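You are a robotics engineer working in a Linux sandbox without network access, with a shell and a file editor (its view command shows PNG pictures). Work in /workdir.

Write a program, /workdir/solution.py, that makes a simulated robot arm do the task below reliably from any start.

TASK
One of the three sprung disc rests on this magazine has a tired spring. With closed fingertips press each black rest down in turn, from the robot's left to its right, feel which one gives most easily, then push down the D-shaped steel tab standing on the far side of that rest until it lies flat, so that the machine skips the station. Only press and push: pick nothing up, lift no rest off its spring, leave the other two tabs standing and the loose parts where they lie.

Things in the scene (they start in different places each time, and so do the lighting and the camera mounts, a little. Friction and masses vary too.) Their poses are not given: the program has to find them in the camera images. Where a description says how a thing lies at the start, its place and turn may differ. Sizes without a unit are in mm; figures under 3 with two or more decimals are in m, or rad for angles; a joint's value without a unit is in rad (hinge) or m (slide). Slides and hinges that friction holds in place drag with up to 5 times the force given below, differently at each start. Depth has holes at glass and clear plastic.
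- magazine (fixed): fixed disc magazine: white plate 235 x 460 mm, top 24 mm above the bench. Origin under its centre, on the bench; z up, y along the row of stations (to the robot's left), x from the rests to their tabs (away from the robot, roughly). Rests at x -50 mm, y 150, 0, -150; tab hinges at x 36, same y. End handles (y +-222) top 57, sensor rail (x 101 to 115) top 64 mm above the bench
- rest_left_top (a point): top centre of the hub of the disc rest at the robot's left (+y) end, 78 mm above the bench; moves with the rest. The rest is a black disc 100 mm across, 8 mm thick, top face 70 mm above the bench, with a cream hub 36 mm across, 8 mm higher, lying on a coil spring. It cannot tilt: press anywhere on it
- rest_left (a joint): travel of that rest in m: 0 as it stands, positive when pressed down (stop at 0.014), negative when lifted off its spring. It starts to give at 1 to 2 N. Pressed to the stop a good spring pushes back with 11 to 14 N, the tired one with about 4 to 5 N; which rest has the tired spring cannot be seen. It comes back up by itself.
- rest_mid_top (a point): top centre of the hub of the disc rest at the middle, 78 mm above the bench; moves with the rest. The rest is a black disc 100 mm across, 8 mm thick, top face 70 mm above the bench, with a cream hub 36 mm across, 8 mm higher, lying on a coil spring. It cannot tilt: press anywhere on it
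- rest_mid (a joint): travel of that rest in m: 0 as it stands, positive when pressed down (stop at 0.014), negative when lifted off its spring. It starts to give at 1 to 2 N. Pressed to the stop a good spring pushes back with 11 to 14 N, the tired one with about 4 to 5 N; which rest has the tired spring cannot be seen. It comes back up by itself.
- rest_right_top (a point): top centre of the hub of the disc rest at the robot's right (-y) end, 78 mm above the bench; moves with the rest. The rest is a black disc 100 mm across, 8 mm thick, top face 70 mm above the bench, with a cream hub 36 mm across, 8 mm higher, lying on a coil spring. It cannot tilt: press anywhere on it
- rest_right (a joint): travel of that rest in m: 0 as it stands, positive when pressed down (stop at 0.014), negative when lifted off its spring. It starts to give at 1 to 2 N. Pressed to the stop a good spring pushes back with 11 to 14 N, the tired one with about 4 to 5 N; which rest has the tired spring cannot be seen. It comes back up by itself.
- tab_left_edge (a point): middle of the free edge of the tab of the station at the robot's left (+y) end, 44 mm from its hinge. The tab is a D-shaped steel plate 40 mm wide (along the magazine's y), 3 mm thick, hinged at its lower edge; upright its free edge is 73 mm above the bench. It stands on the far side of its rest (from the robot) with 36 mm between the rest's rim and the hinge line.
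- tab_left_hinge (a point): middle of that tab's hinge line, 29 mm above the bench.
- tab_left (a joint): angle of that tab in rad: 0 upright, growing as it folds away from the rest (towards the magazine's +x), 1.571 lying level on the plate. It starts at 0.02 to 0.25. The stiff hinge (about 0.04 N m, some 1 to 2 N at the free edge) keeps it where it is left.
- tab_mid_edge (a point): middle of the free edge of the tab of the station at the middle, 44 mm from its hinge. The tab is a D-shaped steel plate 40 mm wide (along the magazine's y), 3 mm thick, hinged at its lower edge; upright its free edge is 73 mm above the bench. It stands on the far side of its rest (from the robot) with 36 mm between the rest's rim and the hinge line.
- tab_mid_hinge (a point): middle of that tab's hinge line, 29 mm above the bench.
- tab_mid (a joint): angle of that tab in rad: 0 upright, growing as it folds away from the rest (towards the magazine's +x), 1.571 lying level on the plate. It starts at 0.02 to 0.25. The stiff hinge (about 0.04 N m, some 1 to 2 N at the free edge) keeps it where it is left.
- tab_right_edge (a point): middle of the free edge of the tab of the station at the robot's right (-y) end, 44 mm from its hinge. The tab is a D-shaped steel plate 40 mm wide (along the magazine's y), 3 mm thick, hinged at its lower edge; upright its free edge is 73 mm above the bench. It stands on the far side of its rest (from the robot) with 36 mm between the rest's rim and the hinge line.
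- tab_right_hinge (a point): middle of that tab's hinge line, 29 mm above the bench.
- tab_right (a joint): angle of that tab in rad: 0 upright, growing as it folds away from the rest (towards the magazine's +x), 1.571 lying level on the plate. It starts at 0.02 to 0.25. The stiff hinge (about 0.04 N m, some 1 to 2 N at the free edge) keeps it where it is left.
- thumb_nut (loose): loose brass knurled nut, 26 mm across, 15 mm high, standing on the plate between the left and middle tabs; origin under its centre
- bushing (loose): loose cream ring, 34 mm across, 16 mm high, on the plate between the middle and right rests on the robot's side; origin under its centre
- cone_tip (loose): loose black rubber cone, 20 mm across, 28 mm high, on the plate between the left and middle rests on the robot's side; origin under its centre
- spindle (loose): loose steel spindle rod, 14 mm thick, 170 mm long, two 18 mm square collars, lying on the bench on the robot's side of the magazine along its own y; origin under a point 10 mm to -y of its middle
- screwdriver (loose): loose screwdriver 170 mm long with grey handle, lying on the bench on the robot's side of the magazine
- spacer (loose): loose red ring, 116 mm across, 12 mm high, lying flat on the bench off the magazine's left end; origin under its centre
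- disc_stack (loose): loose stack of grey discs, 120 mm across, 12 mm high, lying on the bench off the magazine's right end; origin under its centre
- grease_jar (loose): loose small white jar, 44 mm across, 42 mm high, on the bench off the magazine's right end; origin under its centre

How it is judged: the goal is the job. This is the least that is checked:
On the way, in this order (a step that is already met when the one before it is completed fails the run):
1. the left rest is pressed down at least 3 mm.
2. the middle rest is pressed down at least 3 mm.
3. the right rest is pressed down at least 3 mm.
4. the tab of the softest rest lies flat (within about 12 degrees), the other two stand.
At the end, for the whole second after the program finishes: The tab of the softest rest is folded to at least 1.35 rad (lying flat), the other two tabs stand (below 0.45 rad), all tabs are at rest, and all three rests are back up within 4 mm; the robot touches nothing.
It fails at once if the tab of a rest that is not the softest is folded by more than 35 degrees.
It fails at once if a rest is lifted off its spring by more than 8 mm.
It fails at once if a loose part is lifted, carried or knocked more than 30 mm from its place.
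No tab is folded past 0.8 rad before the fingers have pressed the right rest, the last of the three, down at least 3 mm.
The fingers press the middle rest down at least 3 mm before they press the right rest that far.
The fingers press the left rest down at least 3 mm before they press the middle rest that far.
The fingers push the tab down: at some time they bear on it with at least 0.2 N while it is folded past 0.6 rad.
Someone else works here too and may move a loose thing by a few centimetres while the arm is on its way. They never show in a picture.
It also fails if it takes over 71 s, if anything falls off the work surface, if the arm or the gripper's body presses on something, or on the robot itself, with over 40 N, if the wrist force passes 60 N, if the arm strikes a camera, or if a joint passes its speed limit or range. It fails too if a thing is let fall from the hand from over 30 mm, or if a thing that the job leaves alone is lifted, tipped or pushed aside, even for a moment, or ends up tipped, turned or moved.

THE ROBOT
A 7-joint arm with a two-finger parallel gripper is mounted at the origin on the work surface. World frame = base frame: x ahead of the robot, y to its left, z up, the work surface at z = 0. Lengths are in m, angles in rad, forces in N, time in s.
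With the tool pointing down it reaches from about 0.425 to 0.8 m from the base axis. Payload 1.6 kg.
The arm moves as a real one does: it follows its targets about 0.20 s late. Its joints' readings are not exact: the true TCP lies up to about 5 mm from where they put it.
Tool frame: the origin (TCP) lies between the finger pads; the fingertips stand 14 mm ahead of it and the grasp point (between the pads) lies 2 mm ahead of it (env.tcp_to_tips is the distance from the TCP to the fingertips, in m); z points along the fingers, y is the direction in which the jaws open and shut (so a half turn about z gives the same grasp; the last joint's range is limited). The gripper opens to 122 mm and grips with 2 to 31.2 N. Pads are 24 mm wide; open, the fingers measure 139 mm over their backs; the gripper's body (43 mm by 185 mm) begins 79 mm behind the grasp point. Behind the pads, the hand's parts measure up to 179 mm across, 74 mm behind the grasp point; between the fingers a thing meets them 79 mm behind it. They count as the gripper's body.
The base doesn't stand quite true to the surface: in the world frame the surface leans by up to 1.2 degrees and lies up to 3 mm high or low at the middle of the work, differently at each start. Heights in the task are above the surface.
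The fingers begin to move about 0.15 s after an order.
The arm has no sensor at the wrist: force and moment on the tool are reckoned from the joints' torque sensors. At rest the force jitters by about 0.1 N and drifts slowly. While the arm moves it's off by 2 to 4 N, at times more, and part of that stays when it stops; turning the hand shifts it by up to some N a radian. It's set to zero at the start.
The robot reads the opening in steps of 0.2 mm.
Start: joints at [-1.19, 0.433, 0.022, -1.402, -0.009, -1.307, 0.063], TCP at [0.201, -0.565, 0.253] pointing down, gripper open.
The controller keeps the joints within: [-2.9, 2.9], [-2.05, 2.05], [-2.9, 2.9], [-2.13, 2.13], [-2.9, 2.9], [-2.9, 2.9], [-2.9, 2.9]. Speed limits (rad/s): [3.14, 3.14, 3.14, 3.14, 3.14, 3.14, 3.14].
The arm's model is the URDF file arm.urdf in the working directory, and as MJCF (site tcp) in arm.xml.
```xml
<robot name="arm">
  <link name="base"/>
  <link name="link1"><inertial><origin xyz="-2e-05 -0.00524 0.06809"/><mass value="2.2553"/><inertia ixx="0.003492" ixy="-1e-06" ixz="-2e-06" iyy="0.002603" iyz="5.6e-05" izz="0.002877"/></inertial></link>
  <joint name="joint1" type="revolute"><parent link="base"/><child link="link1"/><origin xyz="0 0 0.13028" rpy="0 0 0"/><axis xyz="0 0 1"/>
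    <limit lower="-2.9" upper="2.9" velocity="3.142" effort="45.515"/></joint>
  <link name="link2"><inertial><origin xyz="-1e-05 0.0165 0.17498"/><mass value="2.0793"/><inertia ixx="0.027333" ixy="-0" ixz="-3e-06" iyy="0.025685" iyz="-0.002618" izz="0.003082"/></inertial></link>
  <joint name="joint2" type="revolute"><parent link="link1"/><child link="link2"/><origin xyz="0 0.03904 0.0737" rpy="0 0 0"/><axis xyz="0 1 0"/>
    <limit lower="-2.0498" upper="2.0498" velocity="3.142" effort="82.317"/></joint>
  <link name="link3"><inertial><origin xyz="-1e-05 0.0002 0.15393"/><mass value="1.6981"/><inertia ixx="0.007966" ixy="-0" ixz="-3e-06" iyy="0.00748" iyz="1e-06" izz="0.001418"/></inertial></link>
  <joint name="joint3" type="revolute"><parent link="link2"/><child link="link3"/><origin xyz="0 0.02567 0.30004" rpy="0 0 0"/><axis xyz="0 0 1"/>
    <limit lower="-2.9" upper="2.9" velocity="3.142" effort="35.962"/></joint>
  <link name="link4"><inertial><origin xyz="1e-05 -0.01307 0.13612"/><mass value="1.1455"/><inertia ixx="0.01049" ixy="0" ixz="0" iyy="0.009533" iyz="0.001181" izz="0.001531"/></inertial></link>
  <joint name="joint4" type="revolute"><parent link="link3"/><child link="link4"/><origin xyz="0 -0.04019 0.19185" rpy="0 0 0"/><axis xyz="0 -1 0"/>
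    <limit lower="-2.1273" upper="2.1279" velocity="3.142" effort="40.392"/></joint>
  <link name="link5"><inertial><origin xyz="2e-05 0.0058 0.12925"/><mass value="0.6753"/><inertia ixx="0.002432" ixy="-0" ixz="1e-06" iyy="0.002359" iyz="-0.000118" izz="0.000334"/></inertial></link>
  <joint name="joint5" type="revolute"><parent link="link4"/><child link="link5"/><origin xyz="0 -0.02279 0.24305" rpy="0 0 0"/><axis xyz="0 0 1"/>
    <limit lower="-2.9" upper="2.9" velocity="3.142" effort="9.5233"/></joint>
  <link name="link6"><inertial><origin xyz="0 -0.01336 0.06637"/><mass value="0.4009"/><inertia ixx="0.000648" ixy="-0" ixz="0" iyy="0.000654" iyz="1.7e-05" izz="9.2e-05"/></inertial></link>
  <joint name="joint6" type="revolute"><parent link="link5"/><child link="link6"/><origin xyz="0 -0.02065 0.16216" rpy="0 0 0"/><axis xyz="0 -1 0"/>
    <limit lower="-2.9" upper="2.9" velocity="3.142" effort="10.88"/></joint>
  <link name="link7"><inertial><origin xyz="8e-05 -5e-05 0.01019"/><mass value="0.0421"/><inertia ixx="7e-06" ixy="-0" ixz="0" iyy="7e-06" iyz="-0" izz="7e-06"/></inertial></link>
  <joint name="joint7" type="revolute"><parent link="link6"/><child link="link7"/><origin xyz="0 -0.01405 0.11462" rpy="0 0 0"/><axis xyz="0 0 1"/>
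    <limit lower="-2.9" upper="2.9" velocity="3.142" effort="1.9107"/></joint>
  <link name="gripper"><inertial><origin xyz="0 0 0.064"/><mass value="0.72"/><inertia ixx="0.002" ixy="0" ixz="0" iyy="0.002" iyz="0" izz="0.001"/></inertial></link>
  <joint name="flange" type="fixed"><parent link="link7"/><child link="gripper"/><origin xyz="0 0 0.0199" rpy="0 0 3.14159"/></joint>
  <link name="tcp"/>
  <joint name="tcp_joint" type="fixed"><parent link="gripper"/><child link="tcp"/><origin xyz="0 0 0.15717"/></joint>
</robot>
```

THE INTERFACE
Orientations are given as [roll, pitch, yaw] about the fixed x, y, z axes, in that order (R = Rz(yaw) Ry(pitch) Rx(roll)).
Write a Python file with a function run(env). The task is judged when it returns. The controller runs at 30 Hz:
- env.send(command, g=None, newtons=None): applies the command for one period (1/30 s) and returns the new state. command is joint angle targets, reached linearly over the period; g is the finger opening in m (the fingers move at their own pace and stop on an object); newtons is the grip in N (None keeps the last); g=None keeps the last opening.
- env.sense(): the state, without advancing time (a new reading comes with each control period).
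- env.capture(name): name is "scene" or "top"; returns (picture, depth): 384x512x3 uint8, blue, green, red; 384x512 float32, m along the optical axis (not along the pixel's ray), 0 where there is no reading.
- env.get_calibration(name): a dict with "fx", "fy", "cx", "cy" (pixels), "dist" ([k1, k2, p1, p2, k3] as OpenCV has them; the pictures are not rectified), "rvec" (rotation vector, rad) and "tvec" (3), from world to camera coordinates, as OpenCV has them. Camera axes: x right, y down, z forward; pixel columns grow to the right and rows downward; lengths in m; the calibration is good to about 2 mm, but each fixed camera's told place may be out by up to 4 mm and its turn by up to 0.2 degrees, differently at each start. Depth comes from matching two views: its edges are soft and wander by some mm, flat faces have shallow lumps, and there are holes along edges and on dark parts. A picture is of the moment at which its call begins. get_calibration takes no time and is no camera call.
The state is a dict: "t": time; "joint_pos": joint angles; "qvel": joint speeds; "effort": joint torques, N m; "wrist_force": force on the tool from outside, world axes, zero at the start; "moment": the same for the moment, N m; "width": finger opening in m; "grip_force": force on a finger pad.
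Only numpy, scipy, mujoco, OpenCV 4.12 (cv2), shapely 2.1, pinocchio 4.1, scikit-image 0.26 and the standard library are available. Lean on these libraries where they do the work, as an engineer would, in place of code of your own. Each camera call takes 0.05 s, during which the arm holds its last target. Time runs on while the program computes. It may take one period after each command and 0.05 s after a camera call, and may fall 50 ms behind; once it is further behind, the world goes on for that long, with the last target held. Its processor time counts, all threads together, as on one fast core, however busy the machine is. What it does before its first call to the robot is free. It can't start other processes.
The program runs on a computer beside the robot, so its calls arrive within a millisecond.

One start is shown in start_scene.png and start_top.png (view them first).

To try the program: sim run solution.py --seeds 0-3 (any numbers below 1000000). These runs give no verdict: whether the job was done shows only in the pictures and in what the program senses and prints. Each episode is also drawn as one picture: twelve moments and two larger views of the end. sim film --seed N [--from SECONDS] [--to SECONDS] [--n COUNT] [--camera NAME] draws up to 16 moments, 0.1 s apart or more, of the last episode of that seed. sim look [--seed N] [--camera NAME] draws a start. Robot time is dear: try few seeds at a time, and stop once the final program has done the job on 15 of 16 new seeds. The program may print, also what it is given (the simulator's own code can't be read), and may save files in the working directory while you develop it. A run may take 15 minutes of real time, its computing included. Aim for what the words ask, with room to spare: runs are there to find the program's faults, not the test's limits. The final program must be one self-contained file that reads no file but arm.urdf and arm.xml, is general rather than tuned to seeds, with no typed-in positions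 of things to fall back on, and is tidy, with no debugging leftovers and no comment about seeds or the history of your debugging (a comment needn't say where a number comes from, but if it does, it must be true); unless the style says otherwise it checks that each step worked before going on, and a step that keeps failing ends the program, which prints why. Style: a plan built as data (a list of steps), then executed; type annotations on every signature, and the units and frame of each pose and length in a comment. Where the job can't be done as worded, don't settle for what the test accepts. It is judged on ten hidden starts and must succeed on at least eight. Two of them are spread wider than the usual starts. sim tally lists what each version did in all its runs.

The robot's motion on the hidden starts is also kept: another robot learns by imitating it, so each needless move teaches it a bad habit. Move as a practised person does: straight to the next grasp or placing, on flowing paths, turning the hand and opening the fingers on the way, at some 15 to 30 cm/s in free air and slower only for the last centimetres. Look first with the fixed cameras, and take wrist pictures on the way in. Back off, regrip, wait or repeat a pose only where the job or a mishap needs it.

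View /workdir/start_scene.png

View /workdir/start_top.png

```bash
cd /workdir; ls -la; cat arm.xml; sim --help; nproc
```

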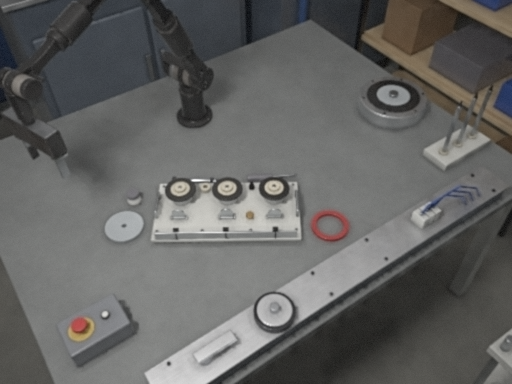

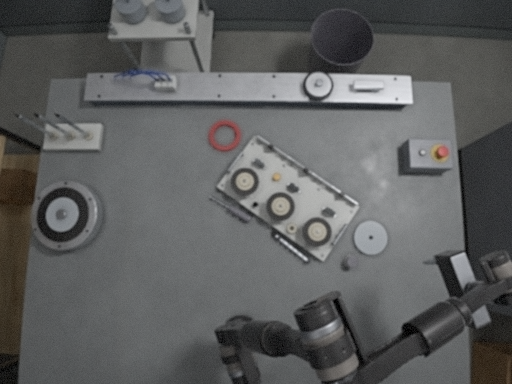

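```text
total 548
drwxr-xr-x  3 agent agent   4096 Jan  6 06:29 .
drwxr-xr-x 23 root  root    4096 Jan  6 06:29 ..
-rw-r--r--  1 agent agent   3451 Jan  1  1970 arm.urdf
-rw-r--r--  1 agent agent   2393 Jan  1  1970 arm.xml
drwxr-xr-x  2 agent agent   4096 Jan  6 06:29 pics
-rw-r--r--  1 agent agent 254850 Jan  1  1970 start_scene.png
-rw-r--r--  1 agent agent 279956 Jan  1  1970 start_top.png
<mujoco model="arm">
  <compiler angle="radian" eulerseq="XYZ"/>
  <worldbody>
    <body name="link1" pos="0 0 0.13028" euler="0 0 0">
      <joint name="joint1" axis="0 0 1" range="-2.9 2.9" armature="0.234"/>
      <inertial pos="-2e-05 -0.00524 0.06809" mass="2.2553" fullinertia="0.003492 0.002603 0.002877 -1e-06 -2e-06 5.6e-05"/>
      <body name="link2" pos="0 0.03904 0.0737" euler="0 0 0">
        <joint name="joint2" axis="0 1 0" range="-2.0498 2.0498" armature="0.406"/>
        <inertial pos="-1e-05 0.0165 0.17498" mass="2.0793" fullinertia="0.027333 0.025685 0.003082 -0 -3e-06 -0.002618"/>
        <body name="link3" pos="0 0.02567 0.30004" euler="0 0 0">
          <joint name="joint3" axis="0 0 1" range="-2.9 2.9" armature="0.0949"/>
          <inertial pos="-1e-05 0.0002 0.15393" mass="1.6981" fullinertia="0.007966 0.00748 0.001418 -0 -3e-06 1e-06"/>
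          <body name="link4" pos="0 -0.04019 0.19185" euler="0 0 0">
            <joint name="joint4" axis="0 -1 0" range="-2.1273 2.1279" armature="0.101"/>
            <inertial pos="1e-05 -0.01307 0.13612" mass="1.1455" fullinertia="0.01049 0.009533 0.001531 0 0 0.001181"/>
            <body name="link5" pos="0 -0.02279 0.24305" euler="0 0 0">
              <joint name="joint5" axis="0 0 1" range="-2.9 2.9" armature="0.0191"/>
              <inertial pos="2e-05 0.0058 0.12925" mass="0.6753" fullinertia="0.002432 0.002359 0.000334 -0 1e-06 -0.000118"/>
              <body name="link6" pos="0 -0.02065 0.16216" euler="0 0 0">
                <joint name="joint6" axis="0 -1 0" range="-2.9 2.9" armature="0.0193"/>
                <inertial pos="0 -0.01336 0.06637" mass="0.4009" fullinertia="0.000648 0.000654 9.2e-05 -0 0 1.7e-05"/>
                <body name="link7" pos="0 -0.01405 0.11462" euler="0 0 0">
                  <joint name="joint7" axis="0 0 1" range="-2.9 2.9" armature="0.00217"/>
                  <inertial pos="8e-05 -5e-05 0.01019" mass="0.0421" fullinertia="7e-06 7e-06 7e-06 -0 0 -0"/>
                  <body name="gripper" pos="0 0 0.0199" euler="0 0 3.14159">
                    <inertial pos="0 0 0.064" mass="0.72" diaginertia="0.002 0.002 0.001"/>
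                    <site name="tcp" pos="0 0 0.15717"/>
                  </body>
                </body>
              </body>
            </body>
          </body>
        </body>
      </body>
    </body>
  </worldbody>
</mujoco>usage: sim [-h] {run,look,film,tally} ...

positional arguments:
  {run,look,film,tally}

options:
  -h, --help            show this help message and exit
4
```

```bash
cd /workdir; sim run --help; sim look --help; sim film --help; ls pics
mkdir -p dev; cat > dev/grab.py <<'E'
import numpy as np, pickle, time, os
def run(env):
    d={}
    for n in ("scene","top"):
        d[n]=env.capture(n); d[n+"_cal"]=env.get_calibration(n)
    d["s"]=env.sense()
    k=len([f for f in os.listdir("/workdir/dev") if f.endswith(".pkl")])
    pickle.dump(d,open(f"/workdir/dev/g{k}.pkl","wb"))
    print(k,d["s"],d["top_cal"],d["scene_cal"],env.tcp_to_tips, [a for a in dir(env) if a[0]!='_'])
E
sim run dev/grab.py --seeds 0-0
```

```text
usage: sim run [-h] [--seeds SEEDS] [--film] program

positional arguments:
  program

options:
  -h, --help     show this help message and exit
  --seeds SEEDS
  --film
usage: sim look [-h] [--seed SEED] [--camera CAMERA]

options:
  -h, --help       show this help message and exit
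  --seed SEED
  --camera CAMERA
usage: sim film [-h] [--seed SEED] [--from START] [--to STOP] [--n N]
                [--camera CAMERA]

options:
  -h, --help       show this help message and exit
  --seed SEED
  --from START
  --to STOP
  --n N
  --camera CAMERA
seed 0: ran (1.4 s)
  peaks (forces smoothed over 0.04 s; joint_speed as a share of its limit): {'wrist_N': 0.11, 'joint_speed': 0.0}
  printed:
    0 {'t': 0.1, 'joint_pos': array([-1.18560307,  0.43302919,  0.02583379, -1.40942621, -0.00391341,
           -1.3042388 ,  0.06665794]), 'qvel': array([ 0.00175782, -0.00062084,  0.00083836,  0.0050415 , -0.00338157,
           -0.00152038,  0.00139203]), 'effort': array([-3.93924087e-01, -2.57229950e+01, -1.04255287e+00,  7.72762345e+00,
           -4.43249513e-01, -2.57423690e-01,  6.47032393e-04]), 'wrist_force': array([ 0.16035794, -0.23569169,  0.03661093]), 'moment': array([-0.03039968, -0.04213679, -0.00242216]), 'grip_force': 0.0, 'width': 0.121923} {'fx': 339.7778045969888, 'fy': 339.7778045969888, 'cx': 257.083312933345, 'cy': 194.41762925015766, 'dist': array([-0.07156652,  0.        ,  0.        ,  0.        ,  0.        ]), 'rvec': array([ 2.14003587, -2.11562767,  0.16826589]), 'tvec': array([-0.07332394,  0.49730727,  1.14930369])} {'fx': 516.8444066440563, 'fy': 516.8444066440563, 'cx': 253.50300400214425, 'cy': 189.39254032736525, 'dist': array([0.08172284, 0.        , 0.        , 0.        , 0.        ]), 'rvec': array([ 2.14665957,  1.15747597, -0.43888683]), 'tvec': array([-0.21098538, -0.27829092,  2.01770259])} 0.014 ['PlanningError', 'capture', 'get_calibration', 'send', 'sense', 'tcp_to_tips']
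1 run
```

```bash
cd /workdir; sim run dev/grab.py --seeds 1-11 | grep -v "^ " ; ls pics dev
cat > dev/view.py <<'E'
import pickle,cv2,numpy as np
ims=[];
for k in range(12):
    d=pickle.load(open(f'dev/g{k}.pkl','rb'))
    ims.append(d['top'][0])
    for n in('top','scene'):
        c=d[n+'_cal'];R=cv2.Rodrigues(c['rvec'])[0];print(n,(-R.T@c['tvec']).round(3),round(c['fx']),end=' ')
    print()
cv2.imwrite('dev/all.png',np.vstack([np.hstack(ims[i*3:i*3+3]) for i in range(4)]))
d=pickle.load(open(f'dev/g0.pkl','rb'))
o=[]
for n,(x,y) in(('top',(190,110)),('scene',(130,140))):
    im,z=d[n]; im=im[y:y+170,x:x+210]; z=z[y:y+170,x:x+210]
    m=np.median(z[z>0]); v=cv2.applyColorMap(np.clip((z-m)*(1200 if n=='top' else 500)+128,0,255).astype('u1'),cv2.COLORMAP_JET); v[z==0]=0
    o.append(cv2.resize(np.hstack([im,v]),None,fx=4,fy=4,interpolation=cv2.INTER_CUBIC))
cv2.imwrite('dev/z.png',np.vstack(o))
E
python3 dev/view.py
```

View /workdir/dev/all.png

View /workdir/dev/z.png

```text
seed 1: ran (1.4 s)
seed 2: ran (1.4 s)
seed 3: ran (1.4 s)
seed 4: ran (1.4 s)
seed 5: ran (1.4 s)
seed 6: ran (1.4 s)
seed 7: ran (1.4 s)
seed 8: ran (1.4 s)
seed 9: ran (1.4 s)
seed 10: ran (1.4 s)
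seed 11: ran (1.4 s)
11 run
dev:
g0.pkl
g1.pkl
g10.pkl
g11.pkl
g2.pkl
g3.pkl
g4.pkl
g5.pkl
g6.pkl
g7.pkl
g8.pkl
g9.pkl
grab.py

pics:
top [ 0.298 -0.082  1.216] 340 scene [ 1.422 -0.713  1.29 ] 517 
top [ 0.3   -0.087  1.223] 340 scene [ 1.385 -0.682  1.303] 517 
top [ 0.291 -0.093  1.194] 340 scene [ 1.39  -0.692  1.285] 517 
top [ 0.33  -0.073  1.226] 340 scene [ 1.45  -0.679  1.278] 517 
top [ 0.319 -0.048  1.2  ] 340 scene [ 1.426 -0.677  1.282] 517 
top [ 0.302 -0.09   1.227] 340 scene [ 1.433 -0.701  1.28 ] 517 
top [ 0.307 -0.052  1.23 ] 340 scene [ 1.429 -0.659  1.284] 517 
top [ 0.273 -0.088  1.204] 340 scene [ 1.385 -0.715  1.27 ] 517 
top [ 0.312 -0.069  1.199] 340 scene [ 1.441 -0.677  1.287] 517 
top [ 0.328 -0.066  1.214] 340 scene [ 1.411 -0.671  1.29 ] 517 
top [ 0.311 -0.084  1.221] 340 scene [ 1.449 -0.697  1.256] 517 
top [ 0.301 -0.059  1.226] 340 scene [ 1.393 -0.676  1.312] 517
```

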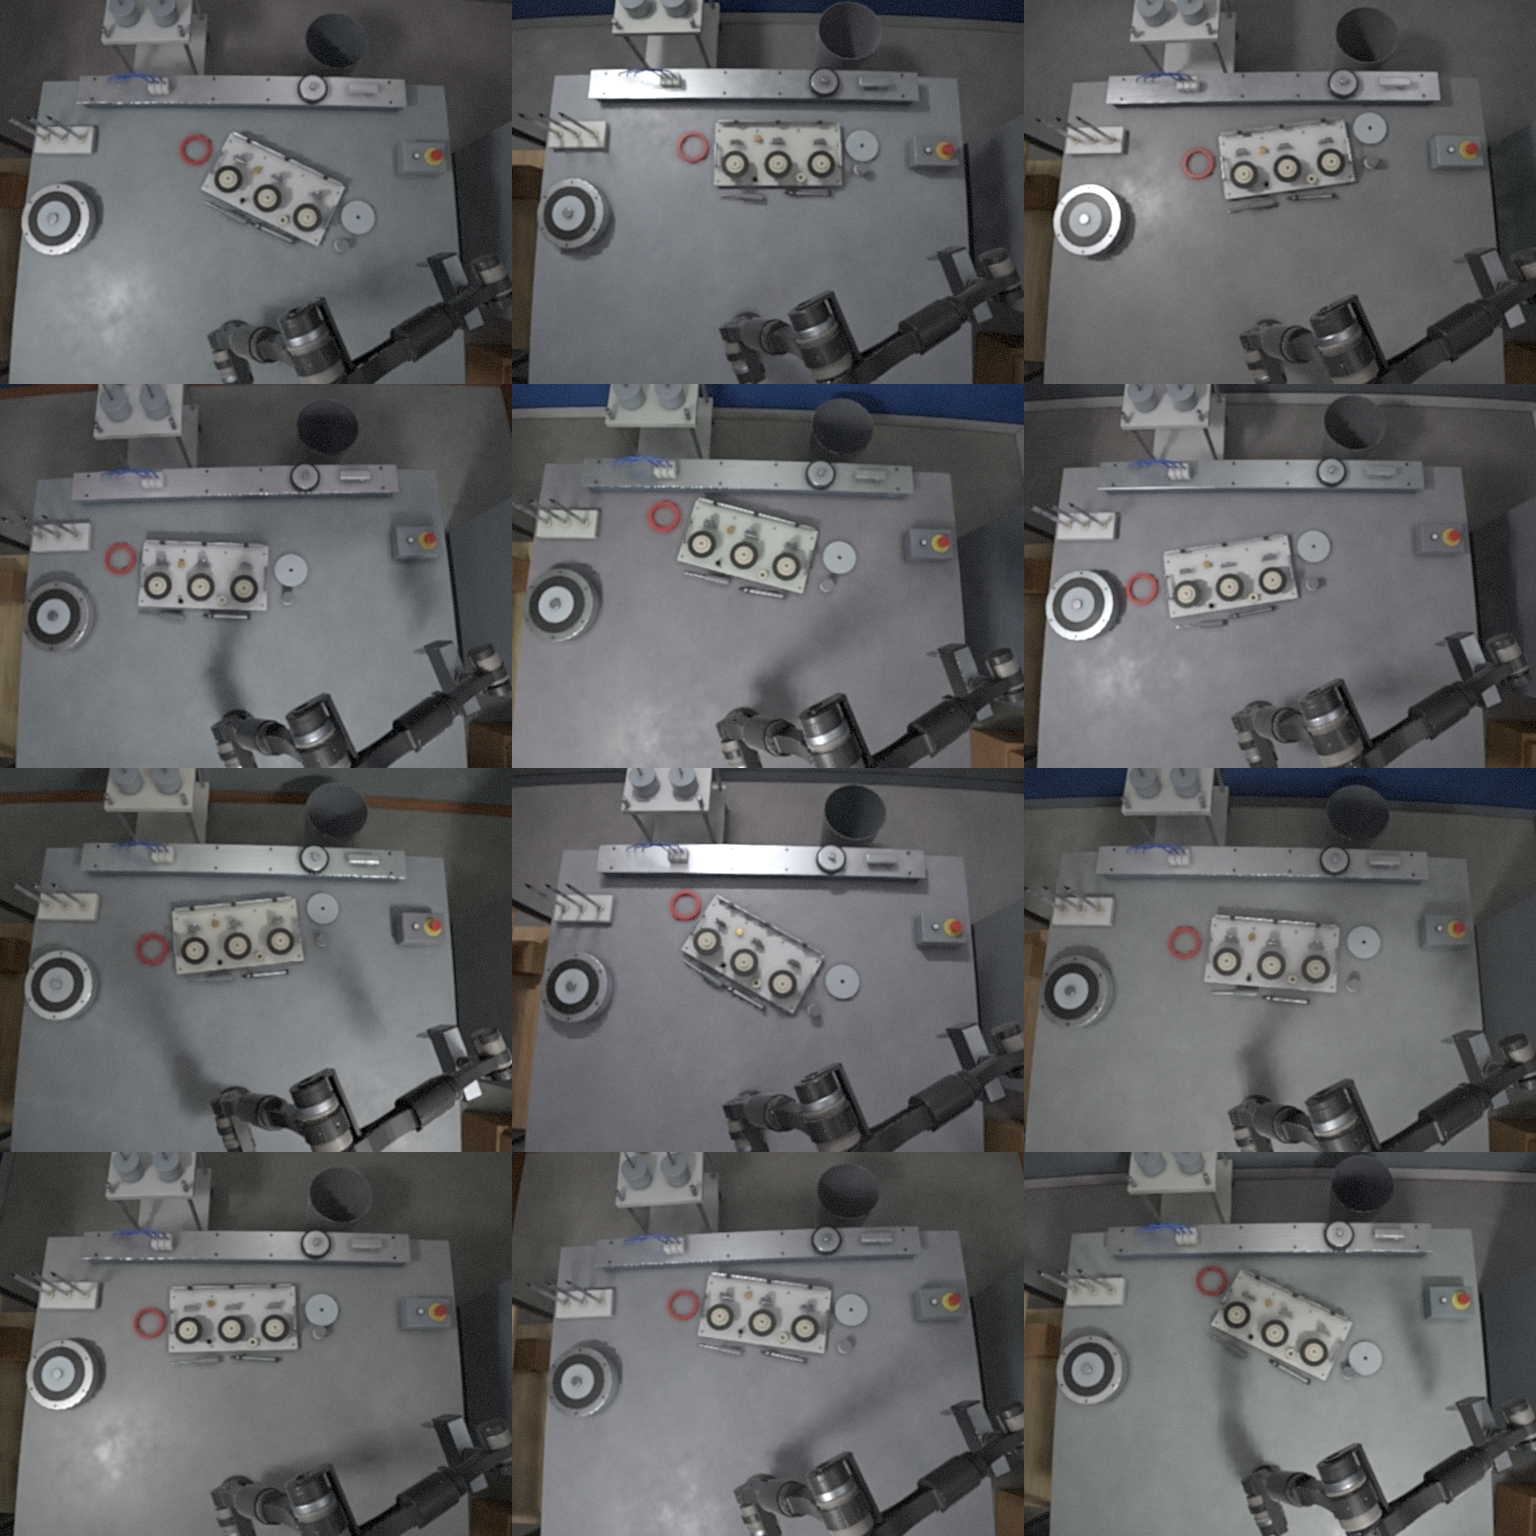

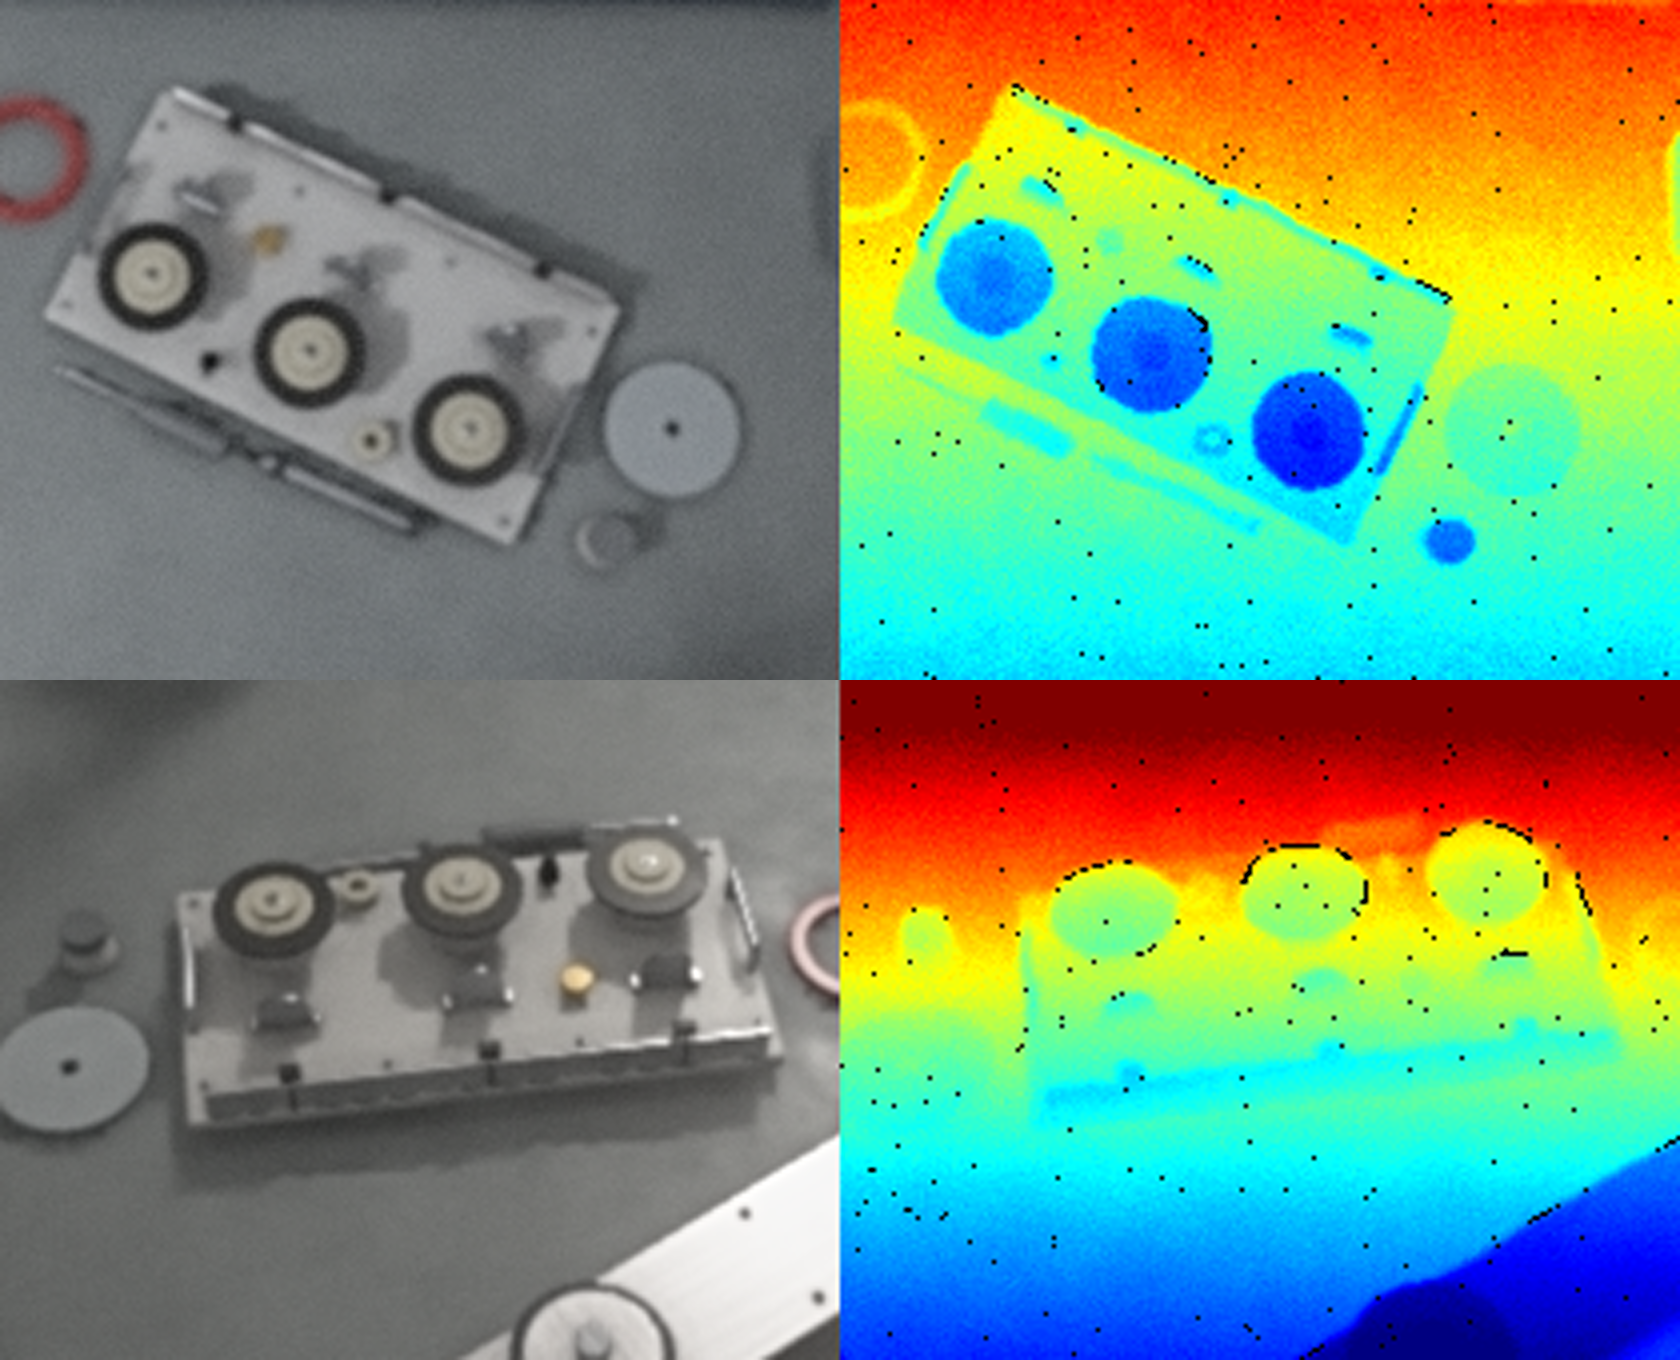

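```bash
cd /workdir; cat > dev/per.py <<'E'
import pickle,cv2,numpy as np,time
from scipy import ndimage
def cloud(depth,c):
    v,u=np.nonzero(depth>0)
    K=np.array([[c['fx'],0,c['cx']],[0,c['fy'],c['cy']],[0,0,1]])
    r=cv2.undistortPoints(np.c_[u,v].astype('f4')[:,None],K,np.asarray(c['dist']))[:,0]
    p=np.c_[r,np.ones(len(r))]*depth[v,u][:,None]
    R=cv2.Rodrigues(np.asarray(c['rvec']))[0]
    return (p-c['tvec'])@R
def plane(P):
    r=np.hypot(P[:,0],P[:,1])
    Q=P[(r>.2)&(r<.9)&(P[:,0]>.15)&(abs(P[:,2])<.03)][::5]
    A=np.c_[Q[:,:2],np.ones(len(Q))];k=np.ones(len(Q),bool)
    for tol in(.015,.008,.005,.005):
        w=np.linalg.lstsq(A[k],Q[k,2],rcond=None)[0];k=abs(A@w-Q[:,2])<tol
    return w,np.std((A@w-Q[:,2])[k])
if __name__=='__main__':
  import itertools
  out=[]
  for k in range(12):
    d=pickle.load(open(f'dev/g{k}.pkl','rb'));res=[]
    for n in('top','scene'):
        t=time.time()
        P=cloud(d[n][1],d[n+'_cal']);w,s=plane(P)
        h=P[:,2]-P[:,:2]@w[:2]-w[2]
        S=P[(abs(h-.073)<.012)&(np.hypot(P[:,0],P[:,1])<.95)&(P[:,0]>0)]
        if n=='top':
            g=np.zeros((200,400),'f4');ij=((S[:,:2]+[0,1])/.005).astype(int);g[ij[:,0],ij[:,1]]=1
            yy,xx=np.mgrid[-14:15,-14:15];rr=np.hypot(xx,yy)*.005
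            ker=(rr<.047)/(rr<.047).sum()-((rr>.056)&(rr<.07))/((rr>.056)&(rr<.07)).sum()
            sc=cv2.filter2D(g,-1,ker);pk=np.argwhere((sc==ndimage.maximum_filter(sc,15))&(sc>.4))
            C=(pk+.5)*.005-[0,1]; print('  peaks',sc[pk[:,0],pk[:,1]].round(2))
            best=min(itertools.permutations(range(len(C)),3),key=lambda t:abs(np.linalg.norm(C[t[0]]-C[t[2]])-.3)+np.linalg.norm(C[t[0]]+C[t[2]]-2*C[t[1]])+(C[t[0]][1]<C[t[2]][1]))
            C=C[list(best)]
        cs=[];hs=[]
        for c in C:
            for _ in range(4):
                m=np.linalg.norm(S[:,:2]-c,axis=1)<.058;c=S[m,:2].mean(0)
            cs.append(c); r=np.linalg.norm(P[:,:2]-c,axis=1); hs.append((np.median(h[(r>.024)&(r<.042)&(h>.05)]),np.median(h[(r<.012)&(h>.05)])))
        cs=np.array(cs);y=cs[0]-cs[2];yaw=np.arctan2(-y[0],y[1]);res.append(cs.mean(0))
        print(k,n,'pl',(w*1000).round(1),round(s*1000,1),'c',(cs.mean(0)*1000).round(1),'yaw',round(np.degrees(yaw),2),'L',round(np.linalg.norm(y)*1000,1),'h',(np.mean(hs,0)*1000).round(1),'zabs',round((cs.mean(0)@w[:2]+w[2])*1000,1),'r',np.hypot(*cs.T).round(2),round(time.time()-t,3))
        R=np.array([[np.cos(yaw),-np.sin(yaw)],[np.sin(yaw),np.cos(yaw)]]);L=(P[:,:2]-cs.mean(0))@R-[.05,0]
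        if k<4:
            im=np.full((3*130,4*260,3),255,'u1')
            for y0,col in((.15,(0,0,255)),(0,(0,160,0)),(-.15,(255,0,0))):
                m=(abs(L[:,1]-y0)<.014)&(abs(L[:,0])<.13)
                for x,z in zip(L[m,0],h[m]):cv2.circle(im,(int((x+.13)*4000),int(370-z*4000)),2,col,-1)
            for x in(-.1,0,.036,.101):cv2.line(im,(int((x+.13)*4000),0),(int((x+.13)*4000),390),(0,0,0))
            for z in(0,.024,.07):cv2.line(im,(0,int(370-z*4000)),(1040,int(370-z*4000)),(0,0,0))
            out.append(im)
    print('   diff',((res[1]-res[0])*1000).round(1))
  cv2.imwrite('dev/z.png',np.vstack([np.hstack(out[i*2:i*2+2]) for i in range(4)]))
E
python3 dev/per.py
```

View /workdir/dev/z.png

```text
  peaks [0.99 1.   1.   0.66 0.43 0.43 0.4  0.47]
0 top pl [-2.6 10.4  6.5] 2.2 c [ 480.6 -102.3] yaw -25.65 L 298.0 h [70.8 78.3] zabs 4.2 r [0.55 0.49 0.48] 0.076
0 scene pl [-1.2 13.5  8.9] 2.5 c [ 487.9 -104.1] yaw -25.55 L 300.1 h [69.3 77.3] zabs 6.9 r [0.55 0.5  0.49] 0.042
   diff [ 7.3 -1.8]
  peaks [0.99 0.97 0.98 0.72 0.47 0.47 0.49]
1 top pl [18.8  2.5 -3.9] 2.3 c [ 578.1 -101. ] yaw 0.83 L 296.4 h [69.7 78.1] zabs 6.8 r [0.58 0.59 0.63] 0.046
1 scene pl [19.7  5.  -7.3] 2.5 c [ 588.6 -103.2] yaw 0.67 L 295.8 h [69.3 75.5] zabs 3.8 r [0.59 0.6  0.64] 0.041
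   diff [10.5 -2.2]
  peaks [1.   1.   0.98 0.71]
2 top pl [ 3.6 14.6  3.3] 2.2 c [575.2 -63.4] yaw 8.21 L 296.7 h [70.2 77.6] zabs 4.5 r [0.56 0.58 0.63] 0.046
2 scene pl [ 2.3 15.8  1.8] 2.6 c [576.6 -63. ] yaw 7.62 L 297.7 h [69.4 76.1] zabs 2.1 r [0.56 0.58 0.63] 0.043
   diff [1.4 0.4]
  peaks [0.99 1.   0.99 0.73 0.46 0.51]
3 top pl [-12.1  -2.5   5.4] 2.3 c [488.6 118.1] yaw -3.32 L 300.7 h [70.3 78.2] zabs -0.8 r [0.56 0.5  0.48] 0.047
3 scene pl [-12.7  -4.7  12.5] 2.5 c [491.4 114.2] yaw -3.23 L 298.5 h [70.  77.2] zabs 5.7 r [0.56 0.5  0.48] 0.039
   diff [ 2.8 -3.9]
  peaks [0.97 0.99 1.   0.65 0.43 0.47 0.41]
4 top pl [-15.8   2.2   4.2] 2.2 c [579.1  10.3] yaw -14.43 L 300.9 h [69.9 78. ] zabs -4.9 r [0.64 0.58 0.56] 0.046
4 scene pl [-14.8  -0.4   1.8] 2.6 c [587.    5.5] yaw -14.36 L 297.3 h [69.1 76.1] zabs -6.9 r [0.64 0.59 0.57] 0.041
   diff [ 7.9 -4.8]
  peaks [0.99 1.   1.   0.76 0.42 0.44 0.45 0.41 0.42 0.42]
5 top pl [-0.8 17.1  0.9] 2.3 c [458.4 100.7] yaw 8.99 L 302.6 h [69.9 77.8] zabs 2.3 r [0.5  0.47 0.48] 0.049
5 scene pl [-0.6 15.   2.5] 2.5 c [464.3  93.8] yaw 8.88 L 297.0 h [69.8 77.2] zabs 3.6 r [0.5  0.47 0.49] 0.038
   diff [ 6.  -6.9]
  peaks [0.98 0.99 0.99 0.98 0.69 0.41]
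6 top pl [-7.1 -2.8  7.6] 2.2 c [550.1   4.8] yaw 7.78 L 298.1 h [70.5 77.6] zabs 3.6 r [0.55 0.55 0.59] 0.048
6 scene pl [-4.2 -4.6 -4. ] 2.5 c [561.3   3.3] yaw 7.94 L 297.6 h [69.4 75.9] zabs -6.3 r [0.56 0.56 0.6 ] 0.039
   diff [11.2 -1.5]
  peaks [0.99 0.99 0.99 0.73 0.42]
7 top pl [11.4 15.2 -4.9] 2.2 c [495.7  34.2] yaw -28.28 L 300.8 h [70.6 77.2] zabs 1.2 r [0.59 0.5  0.44] 0.044
7 scene pl [ 8.2 16.2  1.7] 2.5 c [502.9  34. ] yaw -28.39 L 299.3 h [69.5 77.7] zabs 6.4 r [0.6  0.5  0.44] 0.041
   diff [ 7.2 -0.2]
  peaks [0.97 1.   0.99 0.72 0.4  0.42 0.44 0.44]
8 top pl [-12.6   1.4   9.2] 2.2 c [499.4 -43.8] yaw -3.7 L 299.3 h [70.3 76.6] zabs 2.8 r [0.52 0.5  0.53] 0.048
8 scene pl [-12.7   4.5  11.2] 2.6 c [503.3 -47.9] yaw -3.4 L 299.1 h [68.8 76.6] zabs 4.6 r [0.52 0.51 0.53] 0.04
   diff [ 3.9 -4.2]
  peaks [0.99 0.98 0.99 1.   0.7  0.47 0.4 ]
9 top pl [-12.9  -7.9   5.2] 2.2 c [569.9  35.7] yaw 2.32 L 299.5 h [69.9 77.3] zabs -2.4 r [0.59 0.57 0.59] 0.047
9 scene pl [-10.7  -5.2   3.7] 2.5 c [568.2  35.2] yaw 2.0 L 299.8 h [70.2 77.3] zabs -2.5 r [0.59 0.57 0.59] 0.04
   diff [-1.7 -0.5]
  peaks [0.98 0.99 1.   0.66 0.45]
10 top pl [-16.1  10.6  13.1] 2.3 c [581.5 -19.4] yaw -10.15 L 296.2 h [69.6 78.2] zabs 3.5 r [0.62 0.58 0.58] 0.046
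10 scene pl [-10.7   9.5   6.1] 2.6 c [592.8 -18.4] yaw -10.21 L 299.1 h [69.3 77.6] zabs -0.5 r [0.63 0.59 0.59] 0.042
   diff [11.3  0.9]
  peaks [0.99 1.   0.99 0.69 0.44]
11 top pl [ 5.8 -6.5 -8.7] 2.3 c [518.4 -27.7] yaw -26.44 L 298.8 h [70.2 77.7] zabs -5.5 r [0.59 0.52 0.48] 0.048
11 scene pl [ 6.5 -8.  -4.6] 2.5 c [524.2 -36.1] yaw -26.68 L 296.2 h [68.9 76.7] zabs -0.9 r [0.6  0.53 0.49] 0.04
   diff [ 5.7 -8.4]
```

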